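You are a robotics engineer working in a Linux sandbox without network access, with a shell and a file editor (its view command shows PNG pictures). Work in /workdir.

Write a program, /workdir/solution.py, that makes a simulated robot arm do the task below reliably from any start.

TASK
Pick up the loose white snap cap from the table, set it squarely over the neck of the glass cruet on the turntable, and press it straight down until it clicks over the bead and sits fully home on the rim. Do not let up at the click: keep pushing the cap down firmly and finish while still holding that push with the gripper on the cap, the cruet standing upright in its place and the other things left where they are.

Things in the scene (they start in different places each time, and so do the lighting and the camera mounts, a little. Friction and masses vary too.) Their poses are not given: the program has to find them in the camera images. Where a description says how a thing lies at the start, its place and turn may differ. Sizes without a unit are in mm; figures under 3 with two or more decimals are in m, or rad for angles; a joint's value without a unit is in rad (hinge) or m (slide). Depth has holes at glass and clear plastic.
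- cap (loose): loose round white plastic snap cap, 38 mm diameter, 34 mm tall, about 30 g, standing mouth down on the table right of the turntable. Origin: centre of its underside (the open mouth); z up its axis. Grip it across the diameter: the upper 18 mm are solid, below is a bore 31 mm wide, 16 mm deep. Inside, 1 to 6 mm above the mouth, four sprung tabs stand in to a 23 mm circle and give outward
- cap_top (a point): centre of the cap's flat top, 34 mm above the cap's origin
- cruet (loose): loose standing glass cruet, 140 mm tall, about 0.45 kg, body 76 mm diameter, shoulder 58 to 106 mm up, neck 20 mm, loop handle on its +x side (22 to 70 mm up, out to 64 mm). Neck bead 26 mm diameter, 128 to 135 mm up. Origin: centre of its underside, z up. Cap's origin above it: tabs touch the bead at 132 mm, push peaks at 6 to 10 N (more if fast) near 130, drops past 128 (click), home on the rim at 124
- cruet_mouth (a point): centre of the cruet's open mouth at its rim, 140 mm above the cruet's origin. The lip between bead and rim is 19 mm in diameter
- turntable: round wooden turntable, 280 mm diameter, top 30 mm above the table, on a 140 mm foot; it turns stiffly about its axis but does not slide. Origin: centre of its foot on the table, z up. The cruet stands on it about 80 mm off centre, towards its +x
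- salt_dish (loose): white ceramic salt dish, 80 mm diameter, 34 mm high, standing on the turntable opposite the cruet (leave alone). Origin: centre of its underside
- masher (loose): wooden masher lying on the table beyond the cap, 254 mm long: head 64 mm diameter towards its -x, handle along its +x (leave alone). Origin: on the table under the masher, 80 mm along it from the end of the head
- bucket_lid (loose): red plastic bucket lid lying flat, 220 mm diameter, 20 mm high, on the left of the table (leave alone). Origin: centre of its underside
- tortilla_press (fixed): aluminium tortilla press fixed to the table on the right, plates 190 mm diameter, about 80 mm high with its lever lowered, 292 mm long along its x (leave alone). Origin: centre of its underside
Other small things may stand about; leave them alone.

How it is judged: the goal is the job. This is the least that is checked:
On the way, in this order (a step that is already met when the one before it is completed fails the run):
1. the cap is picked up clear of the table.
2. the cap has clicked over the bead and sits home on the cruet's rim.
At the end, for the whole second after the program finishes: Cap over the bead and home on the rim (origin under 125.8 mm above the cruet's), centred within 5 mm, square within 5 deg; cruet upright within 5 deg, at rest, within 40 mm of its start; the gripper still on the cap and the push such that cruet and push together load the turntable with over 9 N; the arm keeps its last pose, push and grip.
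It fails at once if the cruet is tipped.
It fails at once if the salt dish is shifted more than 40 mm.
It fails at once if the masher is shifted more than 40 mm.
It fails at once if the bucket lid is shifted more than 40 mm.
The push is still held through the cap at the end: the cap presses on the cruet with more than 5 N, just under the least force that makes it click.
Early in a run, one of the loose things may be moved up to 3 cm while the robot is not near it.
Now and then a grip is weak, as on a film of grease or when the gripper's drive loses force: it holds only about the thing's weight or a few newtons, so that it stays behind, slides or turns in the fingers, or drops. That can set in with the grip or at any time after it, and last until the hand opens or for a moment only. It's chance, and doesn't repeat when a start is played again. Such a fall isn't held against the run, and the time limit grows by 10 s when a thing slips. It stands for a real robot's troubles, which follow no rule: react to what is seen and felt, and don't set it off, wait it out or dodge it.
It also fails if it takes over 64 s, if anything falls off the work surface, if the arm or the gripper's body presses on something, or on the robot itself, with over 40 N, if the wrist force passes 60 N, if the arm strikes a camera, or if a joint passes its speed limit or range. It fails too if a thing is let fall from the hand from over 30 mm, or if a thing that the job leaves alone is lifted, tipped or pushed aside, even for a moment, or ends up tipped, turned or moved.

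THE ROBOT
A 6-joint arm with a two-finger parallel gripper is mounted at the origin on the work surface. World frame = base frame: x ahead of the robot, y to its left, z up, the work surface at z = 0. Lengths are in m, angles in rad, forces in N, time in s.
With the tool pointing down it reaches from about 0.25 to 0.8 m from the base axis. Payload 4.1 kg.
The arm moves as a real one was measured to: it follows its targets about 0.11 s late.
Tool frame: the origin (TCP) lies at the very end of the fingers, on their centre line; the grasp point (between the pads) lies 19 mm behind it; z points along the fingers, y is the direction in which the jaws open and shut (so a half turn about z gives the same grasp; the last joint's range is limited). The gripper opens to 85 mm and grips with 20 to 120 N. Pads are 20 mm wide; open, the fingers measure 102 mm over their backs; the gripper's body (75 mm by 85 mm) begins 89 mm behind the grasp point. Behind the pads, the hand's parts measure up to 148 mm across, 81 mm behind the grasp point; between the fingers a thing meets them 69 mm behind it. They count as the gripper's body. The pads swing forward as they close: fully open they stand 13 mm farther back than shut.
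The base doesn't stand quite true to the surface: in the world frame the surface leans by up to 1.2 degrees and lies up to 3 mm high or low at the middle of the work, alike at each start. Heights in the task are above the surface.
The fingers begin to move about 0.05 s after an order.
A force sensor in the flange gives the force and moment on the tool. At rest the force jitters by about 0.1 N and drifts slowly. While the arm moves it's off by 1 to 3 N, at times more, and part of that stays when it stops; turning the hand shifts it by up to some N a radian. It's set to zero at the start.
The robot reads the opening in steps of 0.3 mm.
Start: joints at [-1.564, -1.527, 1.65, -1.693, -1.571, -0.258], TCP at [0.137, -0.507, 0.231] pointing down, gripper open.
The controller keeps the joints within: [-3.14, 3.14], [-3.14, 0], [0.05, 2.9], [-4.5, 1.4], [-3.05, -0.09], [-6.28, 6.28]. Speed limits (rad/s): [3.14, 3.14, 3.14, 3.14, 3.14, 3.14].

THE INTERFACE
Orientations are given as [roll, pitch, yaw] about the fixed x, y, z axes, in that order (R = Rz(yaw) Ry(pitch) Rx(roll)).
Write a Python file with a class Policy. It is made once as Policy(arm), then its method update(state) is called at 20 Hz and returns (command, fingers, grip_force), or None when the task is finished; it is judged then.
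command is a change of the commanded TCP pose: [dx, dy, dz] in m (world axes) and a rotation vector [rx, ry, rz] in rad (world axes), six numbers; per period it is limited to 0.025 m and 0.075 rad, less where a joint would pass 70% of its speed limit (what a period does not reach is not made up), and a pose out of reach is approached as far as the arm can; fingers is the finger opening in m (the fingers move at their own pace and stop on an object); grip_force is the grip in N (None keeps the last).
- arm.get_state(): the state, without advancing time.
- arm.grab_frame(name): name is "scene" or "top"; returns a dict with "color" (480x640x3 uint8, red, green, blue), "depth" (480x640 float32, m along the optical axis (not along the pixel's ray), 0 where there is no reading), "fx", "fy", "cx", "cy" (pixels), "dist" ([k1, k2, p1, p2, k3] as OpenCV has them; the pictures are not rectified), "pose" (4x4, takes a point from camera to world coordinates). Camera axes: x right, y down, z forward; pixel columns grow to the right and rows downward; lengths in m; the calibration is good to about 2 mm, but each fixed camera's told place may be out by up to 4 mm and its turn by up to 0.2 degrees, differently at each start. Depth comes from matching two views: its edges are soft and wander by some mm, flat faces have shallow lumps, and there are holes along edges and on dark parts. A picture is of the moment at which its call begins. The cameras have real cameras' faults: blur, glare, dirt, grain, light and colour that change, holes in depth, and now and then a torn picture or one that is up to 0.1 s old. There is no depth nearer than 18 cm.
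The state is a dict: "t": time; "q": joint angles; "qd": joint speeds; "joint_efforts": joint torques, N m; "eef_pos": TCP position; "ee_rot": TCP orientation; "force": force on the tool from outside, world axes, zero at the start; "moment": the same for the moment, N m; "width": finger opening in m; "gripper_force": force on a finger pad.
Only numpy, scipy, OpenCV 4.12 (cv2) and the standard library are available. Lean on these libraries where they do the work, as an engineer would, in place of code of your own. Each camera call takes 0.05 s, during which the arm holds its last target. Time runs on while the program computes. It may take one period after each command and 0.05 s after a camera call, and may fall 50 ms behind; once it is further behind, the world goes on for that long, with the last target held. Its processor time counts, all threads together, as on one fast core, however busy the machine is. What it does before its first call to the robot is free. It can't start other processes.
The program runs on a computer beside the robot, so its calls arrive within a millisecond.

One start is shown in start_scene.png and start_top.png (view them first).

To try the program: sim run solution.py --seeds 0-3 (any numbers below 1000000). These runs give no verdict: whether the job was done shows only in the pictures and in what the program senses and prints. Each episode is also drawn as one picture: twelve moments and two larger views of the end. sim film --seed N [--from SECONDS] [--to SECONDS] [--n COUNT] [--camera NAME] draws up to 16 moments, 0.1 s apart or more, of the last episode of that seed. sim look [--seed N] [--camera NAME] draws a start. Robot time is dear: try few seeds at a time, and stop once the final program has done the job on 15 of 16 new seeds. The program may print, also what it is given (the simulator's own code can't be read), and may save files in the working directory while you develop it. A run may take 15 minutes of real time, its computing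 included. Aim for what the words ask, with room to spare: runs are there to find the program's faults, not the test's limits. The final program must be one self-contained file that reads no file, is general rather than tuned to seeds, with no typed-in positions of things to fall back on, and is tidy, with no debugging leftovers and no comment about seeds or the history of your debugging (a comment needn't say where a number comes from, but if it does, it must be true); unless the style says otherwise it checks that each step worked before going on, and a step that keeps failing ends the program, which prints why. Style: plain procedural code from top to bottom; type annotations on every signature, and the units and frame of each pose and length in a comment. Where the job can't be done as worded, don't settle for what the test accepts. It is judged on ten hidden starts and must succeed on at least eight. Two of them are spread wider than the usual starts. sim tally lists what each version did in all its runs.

View /workdir/start_scene.png

View /workdir/start_top.png

```bash
cd /workdir; ls -la; sim --help; sim run --help; sim look --help; sim film --help; nproc; python3 -V
```

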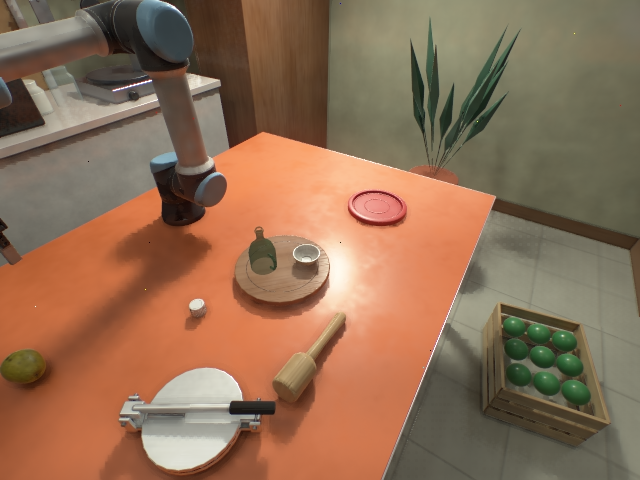

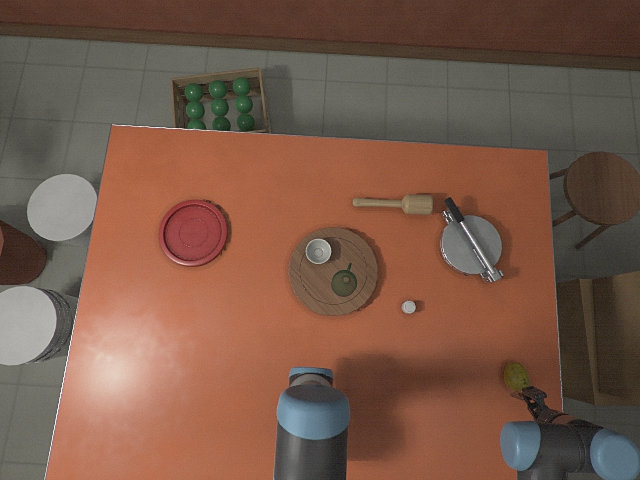

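```text
total 772
drwxr-xr-x  3 agent agent   4096 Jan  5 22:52 .
drwxr-xr-x 23 root  root    4096 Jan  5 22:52 ..
drwxr-xr-x  2 agent agent   4096 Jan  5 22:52 pics
-rw-r--r--  1 agent agent 308291 Jan  1  1970 start_scene.png
-rw-r--r--  1 agent agent 466240 Jan  1  1970 start_top.png
usage: sim [-h] {run,look,film,tally} ...

positional arguments:
  {run,look,film,tally}

options:
  -h, --help            show this help message and exit
usage: sim run [-h] [--seeds SEEDS] [--film] program

positional arguments:
  program

options:
  -h, --help     show this help message and exit
  --seeds SEEDS
  --film
usage: sim look [-h] [--seed SEED] [--camera CAMERA]

options:
  -h, --help       show this help message and exit
  --seed SEED
  --camera CAMERA
usage: sim film [-h] [--seed SEED] [--from START] [--to STOP] [--n N]
                [--camera CAMERA]

options:
  -h, --help       show this help message and exit
  --seed SEED
  --from START
  --to STOP
  --n N
  --camera CAMERA
4
Python 3.13.15
```

```bash
cd /workdir; mkdir -p data; cat > probe.py <<'E'
import numpy as np, pickle, time, os
class Policy:
    def __init__(s, arm):
        s.arm=arm
    def update(s, st):
        fr={n:[s.arm.grab_frame(n) for i in range(6)] for n in ("scene","top")}
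        tag="%.5f"%fr['top'][0]['pose'][0,3]
        pickle.dump((st,fr),open('/workdir/data/p_%s.pkl'%tag,'wb'))
        print(tag, st)
        for n in fr: print({k:v for k,v in fr[n][0].items() if k not in('color','depth')})
        return None
E
sim run probe.py --seeds 0-7 | head -150; ls data pics
```

```text
seed 0: ran (1.9 s)
  peaks (forces smoothed over 0.04 s; joint_speed as a share of its limit): {'wrist_N': 0.02, 'joint_speed': 0.0}
  printed:
    0.30117 {'t': 0.0, 'q': array([-1.564104, -1.527096,  1.649604, -1.6932  , -1.5708  , -0.258108]), 'qd': array([ 0.00054672, -0.00019307, -0.00115086,  0.00017901, -0.00039176,
           -0.0002956 ]), 'joint_efforts': array([-1.69751970e-01, -2.47072137e+01, -2.29643855e+01, -2.55685114e+00,
           -1.17184884e-02,  1.36002772e-02]), 'eef_pos': array([ 0.13739284, -0.50668848,  0.23115472]), 'ee_rot': array([-3.14156958e+00,  1.01808525e-04, -1.30599600e+00]), 'force': array([0., 0., 0.]), 'moment': array([-7.61587444e-05, -1.07157786e-03,  6.48208594e-04]), 'gripper_force': 0.0, 'width': 0.08532400000000001}
    {'fx': 328.79999999999995, 'fy': 328.79999999999995, 'cx': 319.5, 'cy': 239.5, 'dist': array([-0.0076,  0.0103,  0.    ,  0.    ,  0.    ]), 'pose': array([[ 0.84433689,  0.36013579, -0.39673345,  0.92599266],
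           [ 0.53575743, -0.55681387,  0.63476159, -0.57933847],
           [ 0.00769368, -0.74850553, -0.66308392,  0.7194141 ],
           [ 0.        ,  0.        ,  0.        ,  1.        ]])}
    {'fx': 412.50666666666666, 'fy': 412.50666666666666, 'cx': 319.5, 'cy': 239.5, 'dist': array([-0.,  0.,  0.,  0.,  0.]), 'pose': array([[-0.02232547, -0.97353982,  0.22742424,  0.30116966],
           [-0.99974488,  0.02251999, -0.00173976, -0.01052165],
           [-0.00342787, -0.22740506, -0.97379422,  1.28577002],
           [ 0.        ,  0.        ,  0.        ,  1.        ]])}
seed 1: ran (1.9 s)
  peaks (forces smoothed over 0.04 s; joint_speed as a share of its limit): {'wrist_N': 0.02, 'joint_speed': 0.0}
  printed:
    0.28597 {'t': 0.0, 'q': array([-1.564104, -1.527096,  1.649604, -1.6932  , -1.5708  , -0.258096]), 'qd': array([-5.75746269e-06,  1.96385385e-04, -1.03302609e-03,  4.78268348e-04,
            1.14560844e-03,  4.01496060e-04]), 'joint_efforts': array([ -0.16238217, -24.75177879, -22.94756506,  -2.55180409,
             0.02583636,   0.03165426]), 'eef_pos': array([ 0.13739284, -0.50668848,  0.23115472]), 'ee_rot': array([-3.14156958e+00,  1.01808801e-04, -1.30600800e+00]), 'force': array([0., 0., 0.]), 'moment': array([0.0124202 , 0.00827965, 0.00468007]), 'gripper_force': 0.0, 'width': 0.08532400000000001}
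    {'fx': 328.79999999999995, 'fy': 328.79999999999995, 'cx': 319.5, 'cy': 239.5, 'dist': array([-0.0076,  0.0103,  0.    ,  0.    ,  0.    ]), 'pose': array([[ 0.85207226,  0.33646993, -0.40094993,  0.92818441],
           [ 0.52324663, -0.52759761,  0.66921875, -0.60129562],
           [ 0.01363176, -0.78001843, -0.62560805,  0.68294524],
           [ 0.        ,  0.        ,  0.        ,  1.        ]])}
    {'fx': 412.50666666666666, 'fy': 412.50666666666666, 'cx': 319.5, 'cy': 239.5, 'dist': array([-0.,  0.,  0.,  0.,  0.]), 'pose': array([[-3.81558877e-02, -9.71378882e-01,  2.34450839e-01,
             2.85973855e-01],
           [-9.99222368e-01,  3.94226462e-02,  7.17035432e-04,
            -7.29366362e-04],
           [-9.93918557e-03, -2.34241164e-01, -9.72127713e-01,
             1.30831914e+00],
           [ 0.00000000e+00,  0.00000000e+00,  0.00000000e+00,
             1.00000000e+00]])}
seed 2: ran (1.9 s)
  peaks (forces smoothed over 0.04 s; joint_speed as a share of its limit): {'wrist_N': 0.02, 'joint_speed': 0.0}
  printed:
    0.29563 {'t': 0.0, 'q': array([-1.564092, -1.527096,  1.649604, -1.6932  , -1.5708  , -0.258096]), 'qd': array([-0.00010539, -0.00030242,  0.00015726,  0.00079977,  0.00075849,
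           -0.00088306]), 'joint_efforts': array([-1.69629882e-01, -2.47817360e+01, -2.29657136e+01, -2.55752865e+00,
           -8.63473193e-03, -2.44744318e-02]), 'eef_pos': array([ 0.13739892, -0.50668683,  0.23115472]), 'ee_rot': array([-3.14156958e+00,  1.01808801e-04, -1.30599600e+00]), 'force': array([0., 0., 0.]), 'moment': array([-0.00019066,  0.00180438,  0.00136067]), 'gripper_force': 0.0, 'width': 0.08532400000000001}
    {'fx': 328.79999999999995, 'fy': 328.79999999999995, 'cx': 319.5, 'cy': 239.5, 'dist': array([-0.0076,  0.0103,  0.    ,  0.    ,  0.    ]), 'pose': array([[ 0.84154417,  0.35044136, -0.41108911,  0.94602986],
           [ 0.54003696, -0.56380283,  0.62488916, -0.57477938],
           [-0.0127862 , -0.74787514, -0.66371627,  0.70731589],
           [ 0.        ,  0.        ,  0.        ,  1.        ]])}
    {'fx': 412.50666666666666, 'fy': 412.50666666666666, 'cx': 319.5, 'cy': 239.5, 'dist': array([-0.,  0.,  0.,  0.,  0.]), 'pose': array([[-0.09330755, -0.96880667,  0.2295808 ,  0.29562742],
           [-0.99563644,  0.09048369, -0.02282067,  0.01717891],
           [ 0.0013355 , -0.23070835, -0.97302203,  1.31148395],
           [ 0.        ,  0.        ,  0.        ,  1.        ]])}
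seed 3: ran (1.9 s)
  peaks (forces smoothed over 0.04 s; joint_speed as a share of its limit): {'wrist_N': 0.02, 'joint_speed': 0.0}
  printed:
    0.30888 {'t': 0.0, 'q': array([-1.564104, -1.527096,  1.649604, -1.6932  , -1.5708  , -0.258096]), 'qd': array([-0.00023696,  0.00045473, -0.00026336,  0.00095881,  0.00011657,
           -0.00069544]), 'joint_efforts': array([-1.98074298e-01, -2.48320670e+01, -2.29733700e+01, -2.51940068e+00,
            7.40248310e-03, -4.86745758e-03]), 'eef_pos': array([ 0.13739284, -0.50668848,  0.23115472]), 'ee_rot': array([-3.14156958e+00,  1.01808801e-04, -1.30600800e+00]), 'force': array([0., 0., 0.]), 'moment': array([-0.00977773,  0.00153146,  0.00745381]), 'gripper_force': 0.0, 'width': 0.08532400000000001}
    {'fx': 328.79999999999995, 'fy': 328.79999999999995, 'cx': 319.5, 'cy': 239.5, 'dist': array([-0.0076,  0.0103,  0.    ,  0.    ,  0.    ]), 'pose': array([[ 0.84072247,  0.35803306, -0.40619952,  0.94459486],
           [ 0.54146022, -0.55235853,  0.63381455, -0.59067305],
           [ 0.00255879, -0.75280302, -0.65824089,  0.70841787],
           [ 0.        ,  0.        ,  0.        ,  1.        ]])}
    {'fx': 412.50666666666666, 'fy': 412.50666666666666, 'cx': 319.5, 'cy': 239.5, 'dist': array([-0.,  0.,  0.,  0.,  0.]), 'pose': array([[ 2.29631459e-02, -9.79120252e-01,  2.01980757e-01,
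             3.08879947e-01],
           [-9.99709933e-01, -2.10213546e-02,  1.17538476e-02,
             2.54614730e-04],
           [-7.26252113e-03, -2.02192074e-01, -9.79318958e-01,
             1.31289308e+00],
           [ 0.00000000e+00,  0.00000000e+00,  0.00000000e+00,
             1.00000000e+00]])}
seed 4: ran (1.9 s)
  peaks (forces smoothed over 0.04 s; joint_speed as a share of its limit): {'wrist_N': 0.02, 'joint_speed': 0.0}
  printed:
    0.28659 {'t': 0.0, 'q': array([-1.564104, -1.527096,  1.649604, -1.6932  , -1.5708  , -0.258096]), 'qd': array([ 5.98921830e-05,  2.44735849e-04, -5.78037998e-04,  1.54903626e-04,
           -9.43457400e-05, -1.05559586e-04]), 'joint_efforts': array([-1.75556763e-01, -2.48081047e+01, -2.29735222e+01, -2.54405144e+00,
           -3.90280535e-02, -1.85912191e-02]), 'eef_pos': array([ 0.13739284, -0.50668848,  0.23115472]), 'ee_rot': array([-3.14156958e+00,  1.01808801e-04, -1.30600800e+00]), 'force': array([0., 0., 0.]), 'moment': array([ 0.00173449, -0.00324408,  0.0151807 ]), 'gripper_force': 0.0, 'width': 0.08532400000000001}
    {'fx': 328.79999999999995, 'fy': 328.79999999999995, 'cx': 319.5, 'cy': 239.5, 'dist': array([-0.0076,  0.0103,  0.    ,  0.    ,  0.    ]), 'pose': array([[ 0.83155229,  0.3539295 , -0.42808257,  0.94239484],
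           [ 0.55544104, -0.5332679 ,  0.6380522 , -0.56498165],
           [-0.0024572 , -0.7683484 , -0.64002711,  0.70635882],
           [ 0.        ,  0.        ,  0.        ,  1.        ]])}
    {'fx': 412.50666666666666, 'fy': 412.50666666666666, 'cx': 319.5, 'cy': 239.5, 'dist': array([-0.,  0.,  0.,  0.,  0.]), 'pose': array([[ 0.08183634, -0.96854461,  0.23499819,  0.28658901],
           [-0.99663851, -0.08042884,  0.0155845 , -0.01354666],
           [ 0.00380635, -0.23548363, -0.97187086,  1.31257235],
           [ 0.        ,  0.        ,  0.        ,  1.        ]])}
seed 5: ran (1.9 s)
  peaks (forces smoothed over 0.04 s; joint_speed as a share of its limit): {'wrist_N': 0.02, 'joint_speed': 0.0}
  printed:
    0.29495 {'t': 0.0, 'q': array([-1.564104, -1.527096,  1.649604, -1.6932  , -1.5708  , -0.258108]), 'qd': array([ 0.0003643 ,  0.00089872, -0.00074029, -0.00020155,  0.00052063,
           -0.00030816]), 'joint_efforts': array([-1.72195145e-01, -2.48703924e+01, -2.30075622e+01, -2.52838740e+00,
           -4.81494860e-02,  1.58283973e-02]), 'eef_pos': array([ 0.13739284, -0.50668848,  0.23115472]), 'ee_rot': array([-3.14156958e+00,  1.01808525e-04, -1.30599600e+00]), 'force': array([0., 0., 0.]), 'moment': array([-0.01460977, -0.00513842, -0.00124642]), 'gripper_force': 0.0, 'width': 0.08532400000000001}
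    {'fx': 328.79999999999995, 'fy': 328.79999999999995, 'cx': 319.5, 'cy': 239.5, 'dist': array([-0.0076,  0.0103,  0.    ,  0.    ,  0.    ]), 'pose': array([[ 0.84951638,  0.35570143, -0.38961316,  0.93146593],
           [ 0.52707067, -0.54036713,  0.65589623, -0.59279271],
           [ 0.02276908, -0.76254826, -0.64653052,  0.70614401],
           [ 0.        ,  0.        ,  0.        ,  1.        ]])}
    {'fx': 412.50666666666666, 'fy': 412.50666666666666, 'cx': 319.5, 'cy': 239.5, 'dist': array([-0.,  0.,  0.,  0.,  0.]), 'pose': array([[-0.09716705, -0.96986668,  0.22342153,  0.29495092],
           [-0.99525601,  0.09579173, -0.01701216,  0.01177612],
           [-0.00490241, -0.22401464, -0.97457345,  1.29974602],
           [ 0.        ,  0.        ,  0.        ,  1.        ]])}
seed 6: ran (1.9 s)
  peaks (forces smoothed over 0.04 s; joint_speed as a share of its limit): {'wrist_N': 0.02, 'joint_speed': 0.0}
  printed:
    0.32299 {'t': 0.0, 'q': array([-1.564104, -1.527096,  1.649604, -1.6932  , -1.5708  , -0.258096]), 'qd': array([-2.84687550e-04,  7.44360935e-04, -2.91937048e-04,  9.18220502e-05,
            1.84486487e-05, -4.59564819e-05]), 'joint_efforts': array([-1.86124658e-01, -2.48116917e+01, -2.29679622e+01, -2.51220310e+00,
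            2.38902838e-02,  1.52029923e-02]), 'eef_pos': array([ 0.13739284, -0.50668848,  0.23115472]), 'ee_rot': array([-3.14156958e+00,  1.01808801e-04, -1.30600800e+00]), 'force': array([0., 0., 0.]), 'moment': array([ 0.00180703, -0.00977709,  0.00674166]), 'gripper_force': 0.0, 'width': 0.08532400000000001}
    {'fx': 328.79999999999995, 'fy': 328.79999999999995, 'cx': 319.5, 'cy': 239.5, 'dist': array([-0.0076,  0.0103,  0.    ,  0.    ,  0.    ]), 'pose': array([[ 0.84953448,  0.34815453, -0.39633268,  0.92723626],
           [ 0.52743947, -0.54641119,  0.65057085, -0.58681336],
           [ 0.00993858, -0.76172386, -0.64782558,  0.71223989],
           [ 0.        ,  0.        ,  0.        ,  1.        ]])}
    {'fx': 412.50666666666666, 'fy': 412.50666666666666, 'cx': 319.5, 'cy': 239.5, 'dist': array([-0.,  0.,  0.,  0.,  0.]), 'pose': array([[ 2.31024158e-02, -9.77052711e-01,  2.11741063e-01,
             3.22994221e-01],
           [-9.99723833e-01, -2.34901884e-02,  6.84248180e-04,
            -1.47221307e-02],
           [ 4.30529091e-03, -2.11698395e-01, -9.77325562e-01,
             1.30089734e+00],
           [ 0.00000000e+00,  0.00000000e+00,  0.00000000e+00,
             1.00000000e+00]])}
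seed 7: ran (1.9 s)
  peaks (forces smoothed over 0.04 s; joint_speed as a share of its limit): {'wrist_N': 0.02, 'joint_speed': 0.0}
  printed:
    0.28339 {'t': 0.0, 'q': array([-1.564104, -1.527096,  1.649604, -1.6932  , -1.5708  , -0.258096]), 'qd': array([-1.71375118e-04,  8.57298640e-05, -3.08581467e-04,  5.83468757e-04,
            9.36860150e-04, -7.57412426e-04]), 'joint_efforts': array([ -0.17643922, -24.7733749 , -22.99550822,  -2.47979231,
            -0.03467549,  -0.04725652]), 'eef_pos': array([ 0.13739284, -0.50668848,  0.23115472]), 'ee_rot': array([-3.14156958e+00,  1.01808801e-04, -1.30600800e+00]), 'force': array([0., 0., 0.]), 'moment': array([ 0.01152156, -0.00401593, -0.01063791]), 'gripper_force': 0.0, 'width': 0.08532400000000001}
    {'fx': 328.79999999999995, 'fy': 328.79999999999995, 'cx': 319.5, 'cy': 239.5, 'dist': array([-0.0076,  0.0103,  0.    ,  0.    ,  0.    ]), 'pose': array([[ 0.86606237,  0.30990972, -0.39229062,  0.92105011],
           [ 0.49966853, -0.56224615,  0.6589466 , -0.59812863],
           [-0.01634993, -0.76670414, -0.64179237,  0.68157871],
           [ 0.        ,  0.        ,  0.        ,  1.        ]])}
    {'fx': 412.50666666666666, 'fy': 412.50666666666666, 'cx': 319.5, 'cy': 239.5, 'dist': array([-0.,  0.,  0.,  0.,  0.]), 'pose': array([[ 0.09997633, -0.96621407,  0.23756073,  0.28339233],
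           [-0.9949663 , -0.09872432,  0.01719248, -0.00908097],
           [ 0.00684141, -0.23808376, -0.97122053,  1.29178911],
           [ 0.        ,  0.        ,  0.        ,  1.        ]])}
8 run
data:
p_0.28339.pkl
p_0.28597.pkl
p_0.28659.pkl
p_0.29495.pkl
p_0.29563.pkl
p_0.30117.pkl
p_0.30888.pkl
p_0.32299.pkl

pics:
```

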